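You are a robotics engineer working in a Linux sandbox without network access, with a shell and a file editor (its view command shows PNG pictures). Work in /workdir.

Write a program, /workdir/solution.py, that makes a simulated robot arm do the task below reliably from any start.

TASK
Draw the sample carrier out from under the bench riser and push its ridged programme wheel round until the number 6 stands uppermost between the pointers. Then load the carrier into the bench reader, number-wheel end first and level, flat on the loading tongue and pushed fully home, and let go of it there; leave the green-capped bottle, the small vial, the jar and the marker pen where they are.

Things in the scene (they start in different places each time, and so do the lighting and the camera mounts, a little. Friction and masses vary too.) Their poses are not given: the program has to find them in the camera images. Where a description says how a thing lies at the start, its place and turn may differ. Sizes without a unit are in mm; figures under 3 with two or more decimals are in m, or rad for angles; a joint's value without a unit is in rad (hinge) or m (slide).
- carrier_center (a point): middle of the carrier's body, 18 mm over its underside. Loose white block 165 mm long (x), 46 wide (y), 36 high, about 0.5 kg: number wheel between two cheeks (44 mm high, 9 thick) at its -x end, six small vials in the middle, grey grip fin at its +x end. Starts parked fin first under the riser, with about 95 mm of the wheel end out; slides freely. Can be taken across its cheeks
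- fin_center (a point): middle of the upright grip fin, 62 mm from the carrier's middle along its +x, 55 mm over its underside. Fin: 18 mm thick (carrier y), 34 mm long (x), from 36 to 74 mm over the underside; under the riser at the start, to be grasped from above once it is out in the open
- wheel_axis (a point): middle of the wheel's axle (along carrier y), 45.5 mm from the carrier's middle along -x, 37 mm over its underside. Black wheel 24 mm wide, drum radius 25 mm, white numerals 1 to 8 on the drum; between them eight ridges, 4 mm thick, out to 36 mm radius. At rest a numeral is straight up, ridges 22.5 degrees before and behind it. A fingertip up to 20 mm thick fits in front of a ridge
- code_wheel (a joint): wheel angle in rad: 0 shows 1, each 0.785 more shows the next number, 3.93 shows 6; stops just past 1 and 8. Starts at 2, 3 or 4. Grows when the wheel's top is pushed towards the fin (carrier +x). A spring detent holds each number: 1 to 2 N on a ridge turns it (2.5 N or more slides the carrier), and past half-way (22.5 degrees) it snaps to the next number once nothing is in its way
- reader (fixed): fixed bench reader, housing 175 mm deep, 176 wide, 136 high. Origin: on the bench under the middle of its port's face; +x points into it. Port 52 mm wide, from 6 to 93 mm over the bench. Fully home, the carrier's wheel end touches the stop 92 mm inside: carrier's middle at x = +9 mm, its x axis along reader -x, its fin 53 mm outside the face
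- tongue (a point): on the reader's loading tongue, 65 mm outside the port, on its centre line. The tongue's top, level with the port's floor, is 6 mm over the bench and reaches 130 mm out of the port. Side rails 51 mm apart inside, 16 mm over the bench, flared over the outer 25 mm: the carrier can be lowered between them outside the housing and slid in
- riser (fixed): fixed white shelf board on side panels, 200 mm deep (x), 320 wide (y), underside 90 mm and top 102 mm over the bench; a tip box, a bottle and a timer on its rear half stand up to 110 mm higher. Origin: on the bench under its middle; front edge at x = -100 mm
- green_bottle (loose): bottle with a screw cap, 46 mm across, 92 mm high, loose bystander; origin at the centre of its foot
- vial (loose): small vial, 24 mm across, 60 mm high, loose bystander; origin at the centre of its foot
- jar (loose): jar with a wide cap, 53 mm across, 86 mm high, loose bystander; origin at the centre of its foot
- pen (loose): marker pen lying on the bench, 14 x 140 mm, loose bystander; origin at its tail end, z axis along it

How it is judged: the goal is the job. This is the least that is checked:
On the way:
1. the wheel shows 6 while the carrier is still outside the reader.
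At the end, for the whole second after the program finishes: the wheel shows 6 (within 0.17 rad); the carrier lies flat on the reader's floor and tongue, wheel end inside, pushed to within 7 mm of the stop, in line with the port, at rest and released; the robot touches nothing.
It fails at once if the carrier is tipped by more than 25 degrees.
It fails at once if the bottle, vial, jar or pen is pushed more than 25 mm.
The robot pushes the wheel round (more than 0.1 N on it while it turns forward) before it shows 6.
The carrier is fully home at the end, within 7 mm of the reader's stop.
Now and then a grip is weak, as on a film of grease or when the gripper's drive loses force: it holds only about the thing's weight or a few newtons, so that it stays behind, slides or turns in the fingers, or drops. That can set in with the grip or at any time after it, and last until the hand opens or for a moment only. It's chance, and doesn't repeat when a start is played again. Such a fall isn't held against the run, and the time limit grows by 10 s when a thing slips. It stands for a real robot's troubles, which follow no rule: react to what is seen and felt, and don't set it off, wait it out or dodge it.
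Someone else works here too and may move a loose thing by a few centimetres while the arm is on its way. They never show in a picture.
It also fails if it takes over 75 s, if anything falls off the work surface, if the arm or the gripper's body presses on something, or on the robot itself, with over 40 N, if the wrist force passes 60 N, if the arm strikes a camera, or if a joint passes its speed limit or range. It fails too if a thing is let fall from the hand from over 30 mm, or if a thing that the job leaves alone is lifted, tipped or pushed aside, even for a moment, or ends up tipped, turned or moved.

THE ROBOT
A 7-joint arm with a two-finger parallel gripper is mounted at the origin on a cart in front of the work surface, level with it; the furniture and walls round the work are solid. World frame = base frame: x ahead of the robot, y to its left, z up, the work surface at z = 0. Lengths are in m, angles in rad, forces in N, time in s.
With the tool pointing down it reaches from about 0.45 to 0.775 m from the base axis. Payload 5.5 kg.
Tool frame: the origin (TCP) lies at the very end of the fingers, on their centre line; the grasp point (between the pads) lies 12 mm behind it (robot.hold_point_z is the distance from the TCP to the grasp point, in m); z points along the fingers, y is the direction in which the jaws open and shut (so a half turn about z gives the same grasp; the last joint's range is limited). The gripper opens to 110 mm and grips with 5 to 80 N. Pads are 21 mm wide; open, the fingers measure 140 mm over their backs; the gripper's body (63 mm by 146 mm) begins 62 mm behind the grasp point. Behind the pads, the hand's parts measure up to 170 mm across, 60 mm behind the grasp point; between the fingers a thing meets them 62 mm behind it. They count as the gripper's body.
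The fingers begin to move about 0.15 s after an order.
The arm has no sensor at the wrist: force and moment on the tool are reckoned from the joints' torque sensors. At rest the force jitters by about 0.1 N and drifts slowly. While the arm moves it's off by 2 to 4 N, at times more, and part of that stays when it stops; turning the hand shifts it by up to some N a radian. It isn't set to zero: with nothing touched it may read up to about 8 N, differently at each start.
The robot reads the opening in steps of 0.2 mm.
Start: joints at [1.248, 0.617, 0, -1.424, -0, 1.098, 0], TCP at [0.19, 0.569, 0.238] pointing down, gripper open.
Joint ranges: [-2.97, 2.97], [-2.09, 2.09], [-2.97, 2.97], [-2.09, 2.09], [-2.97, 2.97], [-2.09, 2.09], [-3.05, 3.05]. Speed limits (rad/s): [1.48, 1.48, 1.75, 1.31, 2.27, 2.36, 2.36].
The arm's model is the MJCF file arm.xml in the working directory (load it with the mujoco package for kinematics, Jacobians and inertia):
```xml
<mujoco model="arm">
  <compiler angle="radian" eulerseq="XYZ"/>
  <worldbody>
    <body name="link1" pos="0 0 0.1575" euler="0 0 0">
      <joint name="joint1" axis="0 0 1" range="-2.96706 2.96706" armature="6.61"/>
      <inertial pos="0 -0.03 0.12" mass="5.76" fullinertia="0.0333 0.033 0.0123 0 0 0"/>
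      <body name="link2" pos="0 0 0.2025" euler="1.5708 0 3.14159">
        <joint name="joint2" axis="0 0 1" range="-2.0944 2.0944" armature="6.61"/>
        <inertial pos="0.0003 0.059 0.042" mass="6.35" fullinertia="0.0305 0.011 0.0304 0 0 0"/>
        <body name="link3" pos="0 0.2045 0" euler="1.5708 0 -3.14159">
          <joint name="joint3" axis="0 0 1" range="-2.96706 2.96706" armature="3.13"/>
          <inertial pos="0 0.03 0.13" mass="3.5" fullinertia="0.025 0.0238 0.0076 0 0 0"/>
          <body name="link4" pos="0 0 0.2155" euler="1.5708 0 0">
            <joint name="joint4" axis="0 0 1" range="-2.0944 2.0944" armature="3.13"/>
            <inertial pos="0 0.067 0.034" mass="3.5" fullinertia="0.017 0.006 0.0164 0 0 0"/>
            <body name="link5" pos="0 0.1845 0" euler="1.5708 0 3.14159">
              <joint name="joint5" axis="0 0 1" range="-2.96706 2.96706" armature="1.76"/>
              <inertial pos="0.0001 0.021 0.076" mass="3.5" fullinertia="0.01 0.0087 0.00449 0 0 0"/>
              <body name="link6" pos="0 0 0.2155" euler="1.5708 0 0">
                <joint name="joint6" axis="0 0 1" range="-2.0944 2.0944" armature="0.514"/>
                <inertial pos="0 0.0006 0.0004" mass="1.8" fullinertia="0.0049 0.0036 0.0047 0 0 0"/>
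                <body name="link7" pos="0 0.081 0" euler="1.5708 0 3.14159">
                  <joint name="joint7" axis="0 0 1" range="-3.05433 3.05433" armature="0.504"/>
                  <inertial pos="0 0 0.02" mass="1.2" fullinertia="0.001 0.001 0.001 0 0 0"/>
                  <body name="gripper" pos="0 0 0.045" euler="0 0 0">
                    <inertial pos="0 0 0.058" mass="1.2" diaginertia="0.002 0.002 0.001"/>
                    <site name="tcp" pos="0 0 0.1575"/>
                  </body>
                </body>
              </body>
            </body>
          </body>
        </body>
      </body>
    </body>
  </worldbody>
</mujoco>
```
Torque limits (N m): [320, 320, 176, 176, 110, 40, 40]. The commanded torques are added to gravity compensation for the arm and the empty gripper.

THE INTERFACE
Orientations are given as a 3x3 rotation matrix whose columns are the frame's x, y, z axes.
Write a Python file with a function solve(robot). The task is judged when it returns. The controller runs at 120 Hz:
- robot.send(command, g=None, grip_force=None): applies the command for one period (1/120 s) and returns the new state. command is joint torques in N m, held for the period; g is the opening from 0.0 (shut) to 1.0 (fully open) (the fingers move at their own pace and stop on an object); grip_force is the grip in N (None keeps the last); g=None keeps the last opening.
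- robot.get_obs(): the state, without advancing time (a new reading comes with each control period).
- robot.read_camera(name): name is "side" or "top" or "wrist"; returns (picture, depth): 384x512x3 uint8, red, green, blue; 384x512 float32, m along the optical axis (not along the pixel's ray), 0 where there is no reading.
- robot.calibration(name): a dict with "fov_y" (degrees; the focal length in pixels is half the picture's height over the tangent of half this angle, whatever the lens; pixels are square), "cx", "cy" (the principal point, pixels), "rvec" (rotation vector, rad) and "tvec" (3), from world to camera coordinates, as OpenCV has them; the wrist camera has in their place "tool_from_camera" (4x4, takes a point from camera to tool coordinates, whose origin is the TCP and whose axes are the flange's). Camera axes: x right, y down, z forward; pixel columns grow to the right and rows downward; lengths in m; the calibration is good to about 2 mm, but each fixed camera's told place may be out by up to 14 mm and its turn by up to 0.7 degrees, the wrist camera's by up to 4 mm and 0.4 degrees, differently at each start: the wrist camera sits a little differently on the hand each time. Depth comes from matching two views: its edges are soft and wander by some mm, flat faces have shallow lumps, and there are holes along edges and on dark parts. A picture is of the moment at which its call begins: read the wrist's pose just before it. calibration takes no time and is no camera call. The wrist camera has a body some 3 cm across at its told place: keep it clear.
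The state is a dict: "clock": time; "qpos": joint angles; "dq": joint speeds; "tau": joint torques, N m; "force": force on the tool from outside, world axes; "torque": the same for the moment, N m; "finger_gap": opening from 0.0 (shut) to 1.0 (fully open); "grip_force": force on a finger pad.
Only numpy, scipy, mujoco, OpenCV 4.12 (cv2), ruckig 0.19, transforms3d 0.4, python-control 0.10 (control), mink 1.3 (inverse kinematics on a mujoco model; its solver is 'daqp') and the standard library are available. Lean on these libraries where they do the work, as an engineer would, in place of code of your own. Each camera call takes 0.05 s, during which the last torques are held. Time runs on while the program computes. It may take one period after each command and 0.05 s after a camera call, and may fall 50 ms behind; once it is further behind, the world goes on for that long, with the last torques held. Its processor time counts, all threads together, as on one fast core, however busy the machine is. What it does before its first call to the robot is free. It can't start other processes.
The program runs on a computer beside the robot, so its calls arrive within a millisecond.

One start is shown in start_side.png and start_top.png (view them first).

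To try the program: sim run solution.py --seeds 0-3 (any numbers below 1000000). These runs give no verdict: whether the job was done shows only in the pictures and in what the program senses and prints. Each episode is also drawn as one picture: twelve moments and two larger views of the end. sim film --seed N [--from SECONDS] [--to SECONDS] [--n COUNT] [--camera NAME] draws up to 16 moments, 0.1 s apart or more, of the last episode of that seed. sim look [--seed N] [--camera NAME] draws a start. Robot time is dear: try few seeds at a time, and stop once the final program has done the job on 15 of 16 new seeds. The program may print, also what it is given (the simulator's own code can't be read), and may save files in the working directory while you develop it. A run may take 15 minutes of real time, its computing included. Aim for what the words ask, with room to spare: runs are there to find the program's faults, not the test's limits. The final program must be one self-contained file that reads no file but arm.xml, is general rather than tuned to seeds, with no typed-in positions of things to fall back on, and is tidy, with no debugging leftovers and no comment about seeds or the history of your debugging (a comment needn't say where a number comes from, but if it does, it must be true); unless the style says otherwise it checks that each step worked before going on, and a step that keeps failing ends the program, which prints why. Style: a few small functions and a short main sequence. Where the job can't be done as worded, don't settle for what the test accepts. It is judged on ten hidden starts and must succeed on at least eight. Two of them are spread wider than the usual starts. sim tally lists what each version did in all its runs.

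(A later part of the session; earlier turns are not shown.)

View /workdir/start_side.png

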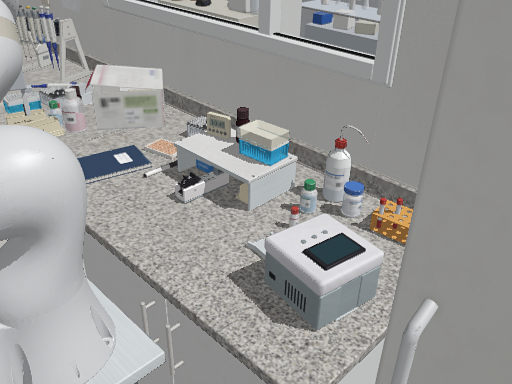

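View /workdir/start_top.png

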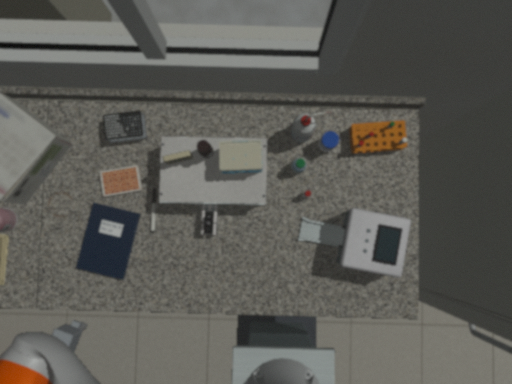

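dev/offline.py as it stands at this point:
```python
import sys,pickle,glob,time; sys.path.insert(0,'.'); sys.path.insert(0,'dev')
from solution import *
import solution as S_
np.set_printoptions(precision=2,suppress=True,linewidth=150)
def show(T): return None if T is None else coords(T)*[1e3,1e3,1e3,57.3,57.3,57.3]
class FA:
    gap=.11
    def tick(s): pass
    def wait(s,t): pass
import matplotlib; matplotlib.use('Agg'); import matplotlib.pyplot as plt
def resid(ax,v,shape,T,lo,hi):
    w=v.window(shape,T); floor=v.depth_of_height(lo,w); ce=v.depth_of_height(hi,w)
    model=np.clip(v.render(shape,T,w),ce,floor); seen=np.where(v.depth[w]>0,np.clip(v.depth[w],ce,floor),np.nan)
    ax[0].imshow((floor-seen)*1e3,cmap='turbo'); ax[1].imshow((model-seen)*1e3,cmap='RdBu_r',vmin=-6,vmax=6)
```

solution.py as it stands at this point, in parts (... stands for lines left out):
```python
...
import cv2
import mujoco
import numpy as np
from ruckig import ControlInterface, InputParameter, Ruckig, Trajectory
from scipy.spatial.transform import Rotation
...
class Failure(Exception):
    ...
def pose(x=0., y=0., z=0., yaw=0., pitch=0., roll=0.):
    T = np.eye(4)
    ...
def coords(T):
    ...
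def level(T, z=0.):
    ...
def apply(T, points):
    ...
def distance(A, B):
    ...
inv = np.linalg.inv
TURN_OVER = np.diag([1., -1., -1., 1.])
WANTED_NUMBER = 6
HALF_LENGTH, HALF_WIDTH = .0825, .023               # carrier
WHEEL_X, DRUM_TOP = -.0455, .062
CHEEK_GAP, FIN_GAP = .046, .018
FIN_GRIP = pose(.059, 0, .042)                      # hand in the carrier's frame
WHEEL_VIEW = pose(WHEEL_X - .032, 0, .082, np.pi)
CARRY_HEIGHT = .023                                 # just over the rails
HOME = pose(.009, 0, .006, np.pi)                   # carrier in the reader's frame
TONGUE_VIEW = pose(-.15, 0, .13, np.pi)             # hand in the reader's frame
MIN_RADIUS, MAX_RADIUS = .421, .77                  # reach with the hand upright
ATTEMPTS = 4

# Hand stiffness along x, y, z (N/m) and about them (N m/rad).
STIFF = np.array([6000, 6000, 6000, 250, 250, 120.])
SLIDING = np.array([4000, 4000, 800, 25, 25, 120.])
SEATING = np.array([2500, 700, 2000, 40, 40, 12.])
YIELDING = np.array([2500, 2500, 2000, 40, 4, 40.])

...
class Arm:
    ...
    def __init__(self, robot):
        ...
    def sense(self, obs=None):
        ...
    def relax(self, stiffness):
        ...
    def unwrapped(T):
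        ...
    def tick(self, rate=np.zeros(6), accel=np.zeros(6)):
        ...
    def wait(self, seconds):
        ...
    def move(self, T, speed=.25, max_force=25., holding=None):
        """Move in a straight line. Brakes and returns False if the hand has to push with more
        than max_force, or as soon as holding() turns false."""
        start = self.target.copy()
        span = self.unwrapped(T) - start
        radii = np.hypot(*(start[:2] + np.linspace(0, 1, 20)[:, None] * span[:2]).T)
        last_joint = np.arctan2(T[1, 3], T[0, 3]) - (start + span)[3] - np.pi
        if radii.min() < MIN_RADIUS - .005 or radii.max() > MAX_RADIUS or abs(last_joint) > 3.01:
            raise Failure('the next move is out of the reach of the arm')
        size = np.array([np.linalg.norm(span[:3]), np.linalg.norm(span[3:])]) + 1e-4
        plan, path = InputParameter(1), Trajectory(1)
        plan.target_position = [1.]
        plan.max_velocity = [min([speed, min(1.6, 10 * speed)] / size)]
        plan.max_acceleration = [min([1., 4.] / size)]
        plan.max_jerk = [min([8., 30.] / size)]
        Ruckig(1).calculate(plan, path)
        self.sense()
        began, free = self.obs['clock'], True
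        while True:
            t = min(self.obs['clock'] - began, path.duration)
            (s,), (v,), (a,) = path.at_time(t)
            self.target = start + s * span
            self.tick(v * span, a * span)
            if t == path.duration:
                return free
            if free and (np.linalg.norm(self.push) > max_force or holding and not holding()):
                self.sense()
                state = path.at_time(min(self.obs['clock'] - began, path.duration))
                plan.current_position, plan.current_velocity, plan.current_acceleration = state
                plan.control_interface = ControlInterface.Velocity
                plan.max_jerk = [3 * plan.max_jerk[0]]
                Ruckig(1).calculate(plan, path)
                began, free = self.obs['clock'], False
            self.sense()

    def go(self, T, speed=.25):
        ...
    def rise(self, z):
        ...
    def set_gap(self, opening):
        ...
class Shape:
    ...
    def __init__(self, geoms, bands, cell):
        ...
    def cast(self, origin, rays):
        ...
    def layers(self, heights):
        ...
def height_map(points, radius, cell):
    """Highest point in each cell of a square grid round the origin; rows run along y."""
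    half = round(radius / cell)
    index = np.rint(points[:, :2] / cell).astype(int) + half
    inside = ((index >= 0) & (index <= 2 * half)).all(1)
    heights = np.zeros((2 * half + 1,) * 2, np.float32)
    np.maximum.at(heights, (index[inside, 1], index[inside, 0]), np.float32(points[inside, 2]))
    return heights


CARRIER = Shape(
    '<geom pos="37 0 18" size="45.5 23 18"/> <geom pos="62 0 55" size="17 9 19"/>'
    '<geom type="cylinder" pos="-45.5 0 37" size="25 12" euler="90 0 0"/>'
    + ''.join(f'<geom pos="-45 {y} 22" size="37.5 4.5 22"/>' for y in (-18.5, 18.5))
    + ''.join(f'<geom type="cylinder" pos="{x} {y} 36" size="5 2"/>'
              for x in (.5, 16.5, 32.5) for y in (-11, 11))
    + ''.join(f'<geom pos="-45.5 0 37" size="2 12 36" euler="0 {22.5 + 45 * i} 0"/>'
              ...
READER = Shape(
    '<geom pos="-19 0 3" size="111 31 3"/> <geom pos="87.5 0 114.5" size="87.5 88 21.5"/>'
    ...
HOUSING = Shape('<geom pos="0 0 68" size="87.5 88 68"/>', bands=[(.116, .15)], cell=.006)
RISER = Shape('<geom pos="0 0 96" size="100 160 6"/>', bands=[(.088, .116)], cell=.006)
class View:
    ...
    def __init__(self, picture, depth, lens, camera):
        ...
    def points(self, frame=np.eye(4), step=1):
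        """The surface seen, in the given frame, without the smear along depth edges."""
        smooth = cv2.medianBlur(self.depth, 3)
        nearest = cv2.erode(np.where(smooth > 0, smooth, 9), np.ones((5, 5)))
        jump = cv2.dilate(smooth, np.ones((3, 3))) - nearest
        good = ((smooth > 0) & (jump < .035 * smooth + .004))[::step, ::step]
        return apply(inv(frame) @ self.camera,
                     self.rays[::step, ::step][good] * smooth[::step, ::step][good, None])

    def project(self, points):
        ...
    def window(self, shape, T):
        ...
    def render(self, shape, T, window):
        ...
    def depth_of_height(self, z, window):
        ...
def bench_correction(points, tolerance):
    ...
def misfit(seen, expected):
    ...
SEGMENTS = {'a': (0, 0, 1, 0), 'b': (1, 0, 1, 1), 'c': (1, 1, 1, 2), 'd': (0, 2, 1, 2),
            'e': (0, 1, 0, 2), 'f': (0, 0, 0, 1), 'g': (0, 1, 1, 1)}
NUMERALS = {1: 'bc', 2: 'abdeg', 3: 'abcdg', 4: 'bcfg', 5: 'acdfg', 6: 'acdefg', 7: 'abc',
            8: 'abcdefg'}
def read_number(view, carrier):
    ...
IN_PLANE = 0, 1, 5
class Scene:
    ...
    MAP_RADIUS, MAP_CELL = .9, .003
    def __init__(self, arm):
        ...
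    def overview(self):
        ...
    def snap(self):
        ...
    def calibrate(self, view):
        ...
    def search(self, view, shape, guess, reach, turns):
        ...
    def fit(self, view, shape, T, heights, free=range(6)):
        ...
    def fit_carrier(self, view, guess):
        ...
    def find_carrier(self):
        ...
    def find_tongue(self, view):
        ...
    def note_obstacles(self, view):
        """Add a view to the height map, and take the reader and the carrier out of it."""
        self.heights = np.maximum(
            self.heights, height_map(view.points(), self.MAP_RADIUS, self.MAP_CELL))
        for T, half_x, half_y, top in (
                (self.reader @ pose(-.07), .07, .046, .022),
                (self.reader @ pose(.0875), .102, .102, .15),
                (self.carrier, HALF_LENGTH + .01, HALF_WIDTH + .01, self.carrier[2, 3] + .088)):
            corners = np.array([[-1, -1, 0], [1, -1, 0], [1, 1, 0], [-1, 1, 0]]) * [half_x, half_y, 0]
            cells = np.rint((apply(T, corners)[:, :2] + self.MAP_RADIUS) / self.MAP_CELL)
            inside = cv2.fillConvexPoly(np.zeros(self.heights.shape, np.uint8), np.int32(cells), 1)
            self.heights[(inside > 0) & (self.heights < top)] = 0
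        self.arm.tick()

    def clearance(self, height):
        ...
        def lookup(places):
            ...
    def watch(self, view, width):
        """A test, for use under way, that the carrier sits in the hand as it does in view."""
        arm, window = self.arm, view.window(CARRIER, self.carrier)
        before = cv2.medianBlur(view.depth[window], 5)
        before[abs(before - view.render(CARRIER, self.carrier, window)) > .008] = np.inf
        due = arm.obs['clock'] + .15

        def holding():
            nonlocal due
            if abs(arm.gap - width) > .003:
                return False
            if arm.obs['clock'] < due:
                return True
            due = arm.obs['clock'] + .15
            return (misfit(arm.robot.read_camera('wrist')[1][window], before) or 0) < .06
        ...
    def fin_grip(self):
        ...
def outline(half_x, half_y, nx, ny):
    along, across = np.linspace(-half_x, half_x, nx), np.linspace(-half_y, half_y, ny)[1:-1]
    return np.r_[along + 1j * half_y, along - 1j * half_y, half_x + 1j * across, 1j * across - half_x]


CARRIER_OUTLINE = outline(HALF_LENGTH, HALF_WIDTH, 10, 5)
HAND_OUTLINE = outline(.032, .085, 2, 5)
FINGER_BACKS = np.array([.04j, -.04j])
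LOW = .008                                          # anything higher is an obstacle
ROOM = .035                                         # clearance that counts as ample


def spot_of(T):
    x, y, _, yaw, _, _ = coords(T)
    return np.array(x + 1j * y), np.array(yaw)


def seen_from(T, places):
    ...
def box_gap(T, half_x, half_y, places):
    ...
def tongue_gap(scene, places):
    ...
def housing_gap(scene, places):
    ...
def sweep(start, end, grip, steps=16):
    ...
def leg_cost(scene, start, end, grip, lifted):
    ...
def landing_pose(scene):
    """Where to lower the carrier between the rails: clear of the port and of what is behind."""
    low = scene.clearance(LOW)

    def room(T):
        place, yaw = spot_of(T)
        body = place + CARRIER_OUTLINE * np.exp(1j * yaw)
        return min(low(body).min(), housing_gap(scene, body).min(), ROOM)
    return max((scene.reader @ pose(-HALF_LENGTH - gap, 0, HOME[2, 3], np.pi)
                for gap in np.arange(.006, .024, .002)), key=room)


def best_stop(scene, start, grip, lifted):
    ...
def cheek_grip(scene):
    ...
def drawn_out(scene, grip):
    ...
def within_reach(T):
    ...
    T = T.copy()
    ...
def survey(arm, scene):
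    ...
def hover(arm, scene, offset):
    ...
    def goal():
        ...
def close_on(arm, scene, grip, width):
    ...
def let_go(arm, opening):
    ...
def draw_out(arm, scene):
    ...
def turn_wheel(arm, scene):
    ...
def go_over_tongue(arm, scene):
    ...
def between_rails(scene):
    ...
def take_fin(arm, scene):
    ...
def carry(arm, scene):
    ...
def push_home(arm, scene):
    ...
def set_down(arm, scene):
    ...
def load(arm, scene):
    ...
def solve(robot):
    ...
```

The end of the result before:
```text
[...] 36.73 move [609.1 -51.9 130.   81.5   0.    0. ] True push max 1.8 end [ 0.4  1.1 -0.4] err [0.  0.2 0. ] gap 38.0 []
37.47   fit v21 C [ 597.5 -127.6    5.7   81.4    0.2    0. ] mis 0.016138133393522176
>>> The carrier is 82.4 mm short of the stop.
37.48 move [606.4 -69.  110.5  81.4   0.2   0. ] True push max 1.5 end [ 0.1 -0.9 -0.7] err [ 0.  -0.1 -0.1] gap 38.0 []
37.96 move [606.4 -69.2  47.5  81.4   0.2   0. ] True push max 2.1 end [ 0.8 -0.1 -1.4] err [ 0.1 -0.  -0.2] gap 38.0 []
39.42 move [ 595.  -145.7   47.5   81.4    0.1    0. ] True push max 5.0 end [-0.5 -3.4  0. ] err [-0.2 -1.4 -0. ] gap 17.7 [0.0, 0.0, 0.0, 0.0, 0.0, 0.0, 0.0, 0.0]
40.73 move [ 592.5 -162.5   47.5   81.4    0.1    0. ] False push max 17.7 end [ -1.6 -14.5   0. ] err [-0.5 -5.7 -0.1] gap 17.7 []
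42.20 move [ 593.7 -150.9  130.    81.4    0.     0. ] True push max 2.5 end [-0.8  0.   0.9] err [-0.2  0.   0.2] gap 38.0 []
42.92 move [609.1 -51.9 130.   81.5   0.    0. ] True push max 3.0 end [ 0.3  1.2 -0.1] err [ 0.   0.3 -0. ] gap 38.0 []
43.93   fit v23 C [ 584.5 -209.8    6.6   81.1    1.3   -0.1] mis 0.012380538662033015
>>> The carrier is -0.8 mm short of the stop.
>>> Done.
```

```bash
cd /workdir; cat > dev/o3.py <<'E'
from offline import *
def load(f):
    R=pickle.load(open(f,'rb'))
    class Rb:
        def calibration(s,n): return R['lens']
        def read_camera(s,n): return s.v[0],s.v[1]
    a=FA(); a.robot=Rb(); sc=Scene(a); sc.mount=R['views'][1][3]; a.rise=lambda z:None
    def view(i):
        cam=[x for x in R['fits'] if x[0]==i][0][4]; a.robot.v=R['views'][i]; a.gap=R['views'][i][4]; a.hand=cam@inv(sc.mount); return sc.snap()
    sc.reader=R['fits'][0][3]
    return R,sc,view
if __name__=='__main__':
    R,sc,view=load('data/run_22548332.pkl')
    fig,ax=plt.subplots(3,4,figsize=(24,18)); ax=ax.ravel()
    G={x[0]:x[3] for x in R['fits'] if x[1] and x[3] is not None}
    for a,i in zip(ax,(1,2,3,4,10,11,17,18)):
        sc.heights*=0; sc.carrier=G[i]; sc.note_obstacles(view(i))
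        a.imshow((sc.heights+.02*(sc.heights>.008)).T,extent=[-.9015,.9015]*2,origin='lower',vmax=.1,cmap='turbo'); a.axis([.35,-.15,.35,.7]); a.set_title(i)
    ax[8].imshow((R['heights']+.02*(R['heights']>.008)).T,extent=[-.9015,.9015]*2,origin='lower',vmax=.1,cmap='turbo'); ax[8].axis([.35,-.15,.35,.7])
    R,sc,view=load('data/run_22547115.pkl'); G={x[0]:x[3] for x in R['fits'] if x[1] and x[3] is not None}
    resid(ax[9:11],view(7),CARRIER,G[7],.02,.09); ax[11].imshow(R['views'][7][0])
    plt.tight_layout(); plt.savefig('m.png',dpi=80)
E
python dev/o3.py
```

View /workdir/m.png

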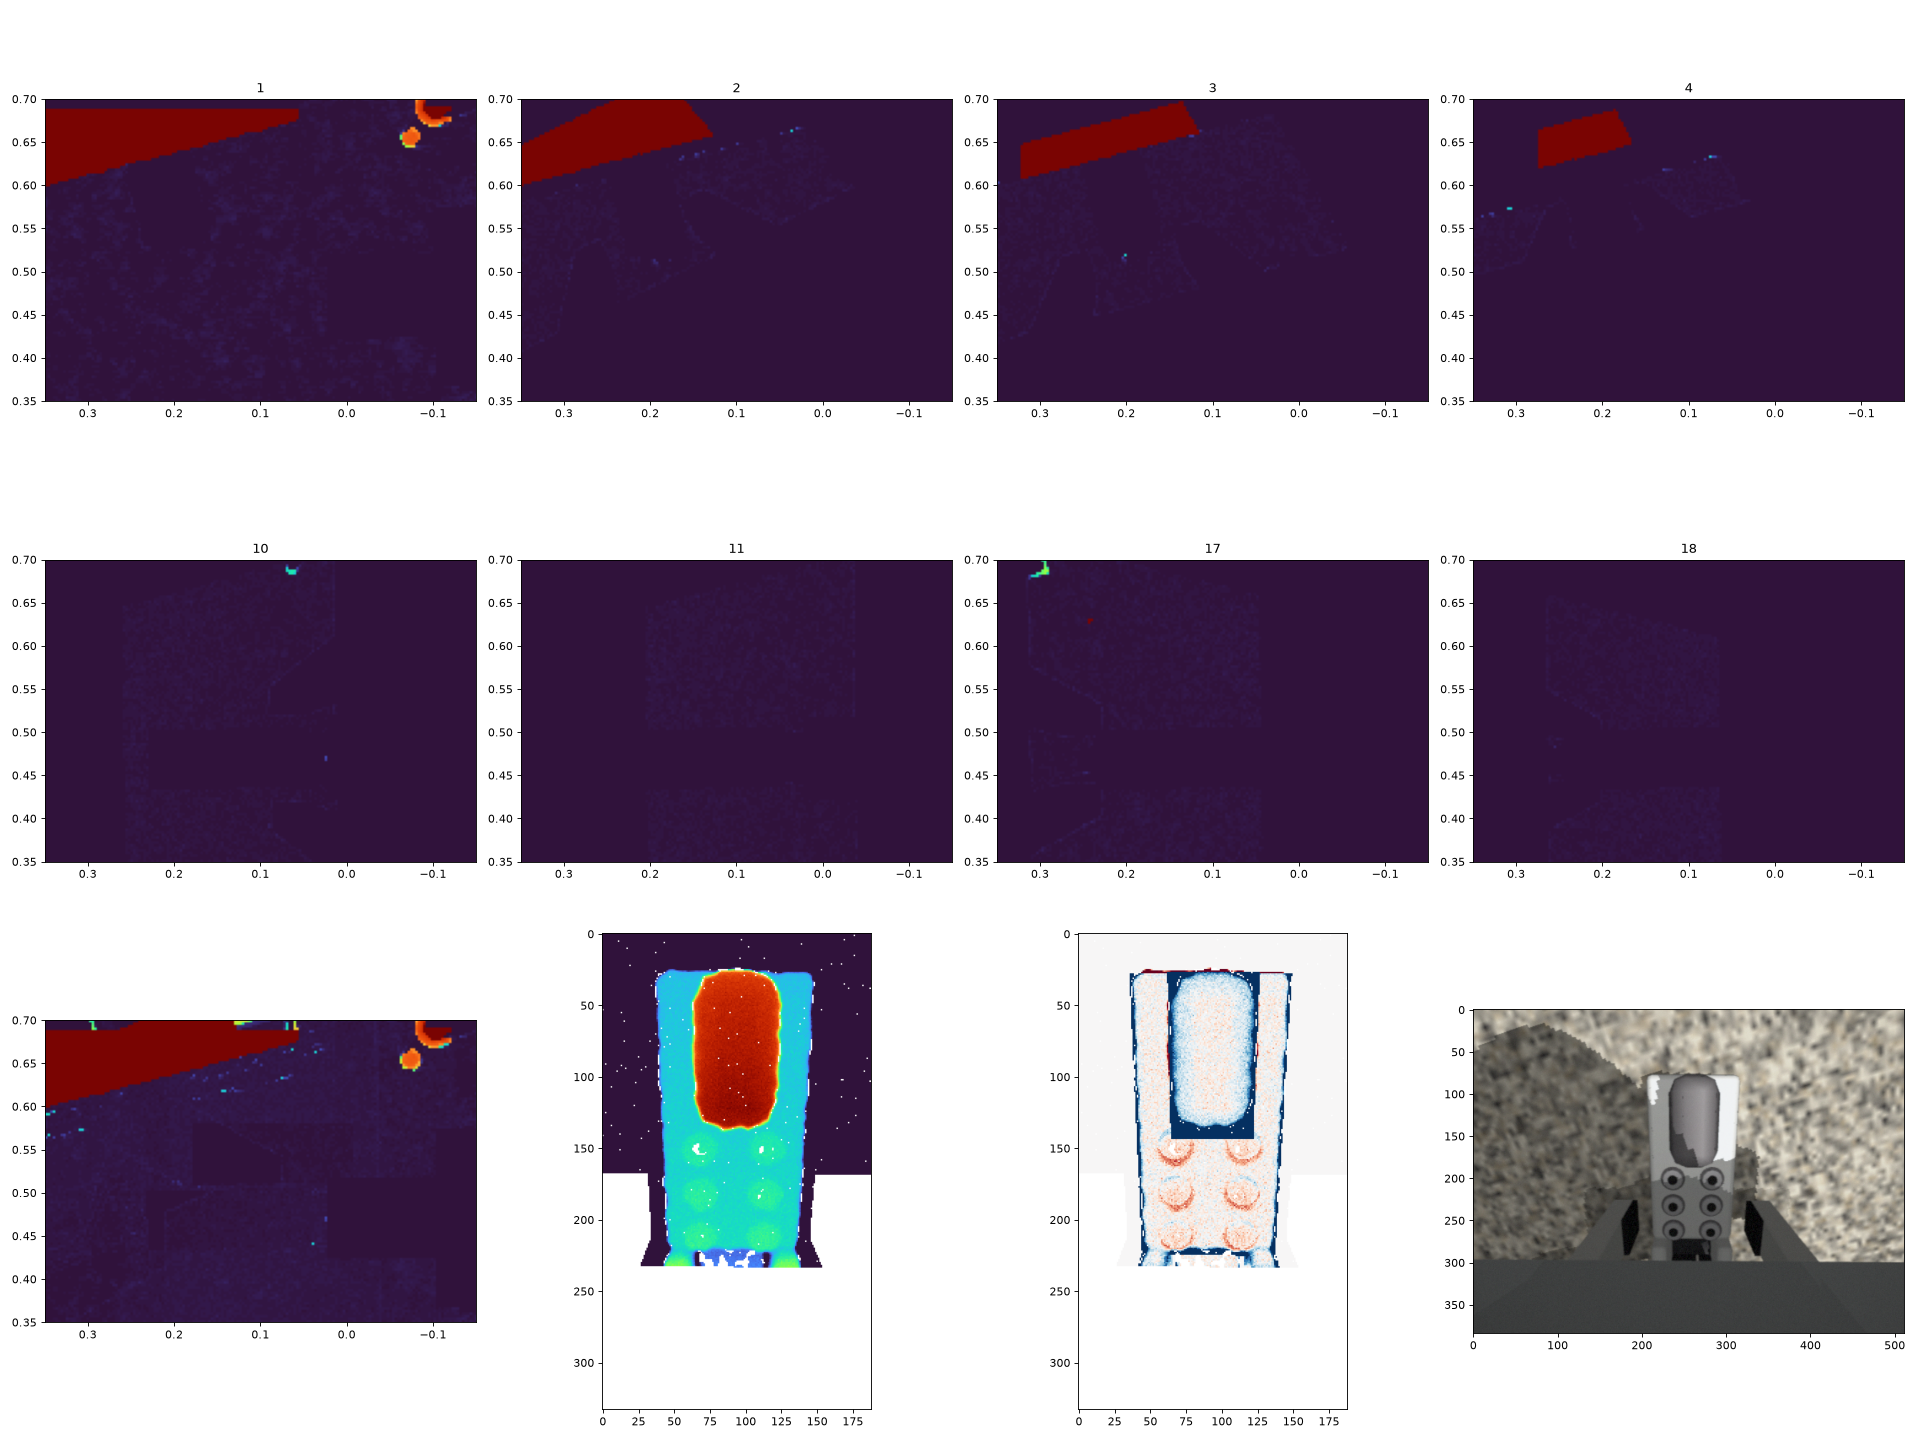

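```bash
cd /workdir; python - <<'E'
exec(open('dev/ed.py').read())
between("        self.heights = np.maximum(\n","        for T, half_x",'''        seen = height_map(view.points(), self.MAP_RADIUS, self.MAP_CELL)
        _, blobs, stats, _ = cv2.connectedComponentsWithStats(np.uint8(seen > LOW))
        seen[stats[blobs, cv2.CC_STAT_AREA] < 10] = 0       # specks left by depth edges
        self.heights = np.maximum(self.heights, seen)
''')
rep("LOW = .008                                          # anything higher is an obstacle\n","")
rep("ATTEMPTS = 4\n","LOW = .008                                          # anything higher is an obstacle\nATTEMPTS = 4\n")
rep("np.where(smooth > 0, smooth, 9), np.ones((5, 5))","np.where(smooth > 0, smooth, 9), np.ones((7, 7))")
rep("""size="45.5 23 18"/> <geom pos="62 0 55" size="17 9 19"/>'""","""size="45.5 23 18"/>'
    '<geom pos="62 0 53" size="16.5 8.5 17"/> <geom pos="62 0 72" size="13.5 6 2"/>'""")
rep("np.arange(.006, .024, .002)","(.006, .008, .01, .012)")
rep('''        than max_force, or as soon as holding() turns false."""''','''        than max_force, or as soon as holding(steady) turns false; steady tells whether the
        speed will stay as it is for long enough to take a picture."""''')
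rep('''            if free and (np.linalg.norm(self.push) > max_force or holding and not holding()):
''','''            steady = a == 0 and path.at_time(min(t + .07, path.duration))[2] == [0]
            if free and (np.linalg.norm(self.push) > max_force or holding and not holding(steady)):
''')
rep("a == 0 and path.at_time(min(t + .07, path.duration))[2] == [0]","v > 0 and np.isclose(path.at_time(min(t + .06, path.duration))[1][0], v, .03)")
rep("def holding():","def holding(steady):")
rep("            if arm.obs['clock'] < due:","            if arm.obs['clock'] < due or not steady:")
rep("if abs(arm.gap - width) > .003:\n                return False","if abs(arm.gap - width) > .003 or arm.obs['grip_force'] < arm.squeeze / 3:\n                return False")
save()
E
cat > dev/o4.py <<'E'
from o3 import *
import collections
rng=np.random.default_rng(0); stat=collections.Counter(); worst=[]; MIS=[]; ml=S_.misfit
for f in sorted(glob.glob('data/run_*.pkl'),key=lambda f:len(f)*1e9+int(f[9:-4]))[-9:]:
    R,sc,view=load(f); tt=[x[0] for x in R['fits'] if not x[1]]; G={x[0]:x[3] for x in R['fits'] if x[1] and x[3] is not None}
    sc.heights*=0
    for i,T in G.items():
        v=view(i); sc.may_tilt=len(tt)>1 and i>tt[1]
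        if T[2,3]>.015: continue
        sc.carrier=T; F=sc.fit_carrier(v,T)
        if F is None: print('nofit',f,i); continue
        sc.note_obstacles(v)
        for k in range(2):
            a=rng.uniform(0,6.28); r=rng.uniform(.01,.045); g=level(T,T[2,3])@pose(r*np.cos(a),r*np.sin(a),0,rng.uniform(-.25,.25))
            H=sc.fit_carrier(v,g); how='direct'
            if H is None: how='search'; H=sc.fit_carrier(v,sc.search(v,CARRIER,level(g),.06,np.arange(-32,33,4))[0])
            e=None if H is None else show(inv(F)@H); res='none' if H is None else 'ok' if np.abs(e[:3]).max()<1.5 and abs(e[3:]).max()<1 else 'WRONG'
            stat[how,res]+=1
            if res!='ok': print(f,i,'hand z %.0f'%(v.hand[2,3]*1e3),how,res,e)
    n,_,st,c=cv2.connectedComponentsWithStats(np.uint8(sc.heights>LOW)); print(f,[(st[j,4],(c[j]*3-900).round().tolist()) for j in range(1,n) if c[j][0]*3-900<600])
print(stat)
E
python dev/o4.py
```

```text
data/run_2249359.pkl 12 hand z 105 direct WRONG [-0.06  1.07 -0.13 -0.63  0.06  2.35]
data/run_2249359.pkl [(np.int32(221), [480.0, 309.0]), (np.int32(1028), [454.0, 507.0])]
data/run_2249465.pkl 3 hand z 20 search none None
data/run_2249465.pkl [(np.int32(229), [549.0, 404.0])]
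data/run_2251010.pkl 16 hand z 131 search none None
data/run_2251010.pkl [(np.int32(4146), [563.0, 236.0]), (np.int32(234), [438.0, 492.0])]
data/run_2251012.pkl 10 hand z 105 direct WRONG [-0.03 -1.06 -0.08  0.5   0.06 -2.23]
data/run_2251012.pkl [(np.int32(136), [569.0, 435.0])]
data/run_2251270.pkl 10 hand z 81 direct WRONG [ 0.02 -1.07  0.   -1.36  0.    0.  ]
data/run_2251270.pkl 18 hand z 129 search none None
data/run_2251270.pkl [(np.int32(229), [575.0, 443.0]), (np.int32(336), [444.0, 496.0])]
data/run_2251287.pkl [(np.int32(133), [439.0, 490.0])]
data/run_22546638.pkl 15 hand z 64 search none None
data/run_22546638.pkl 15 hand z 64 search none None
data/run_22546638.pkl 16 hand z 56 search none None
data/run_22546638.pkl 16 hand z 56 search none None
data/run_22546638.pkl 17 hand z 56 search none None
data/run_22546638.pkl 17 hand z 56 search none None
data/run_22546638.pkl 23 hand z 130 search none None
data/run_22546638.pkl [(np.int32(140), [570.0, 435.0])]
data/run_22547115.pkl 11 hand z 81 direct WRONG [ 0.1  -1.73  0.   -2.16  0.    0.  ]
data/run_22547115.pkl 19 hand z 63 search none None
data/run_22547115.pkl 20 hand z 41 direct WRONG [ 0.11  1.79  0.01 -0.14 -0.1   3.4 ]
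data/run_22547115.pkl 20 hand z 41 search none None
data/run_22547115.pkl 21 hand z 43 search none None
data/run_22547115.pkl 22 hand z 43 search none None
data/run_22547115.pkl 26 hand z 129 direct WRONG [ 0.26 -0.45 -0.06  1.3  -0.1   0.97]
data/run_22547115.pkl 28 hand z 129 direct WRONG [-0.02 -0.58  0.12  0.04  0.27 -1.04]
data/run_22547115.pkl [(np.int32(534), [446.0, 500.0])]
data/run_22548332.pkl 23 hand z 42 direct WRONG [-0.01  0.51 -0.01 -0.26  0.    1.34]
data/run_22548332.pkl 27 hand z 131 search none None
data/run_22548332.pkl [(np.int32(121), [558.0, 425.0]), (np.int32(478), [446.0, 496.0])]
Counter({('search', 'ok'): 149, ('direct', 'ok'): 86, ('search', 'none'): 15, ('direct', 'WRONG'): 8})
```

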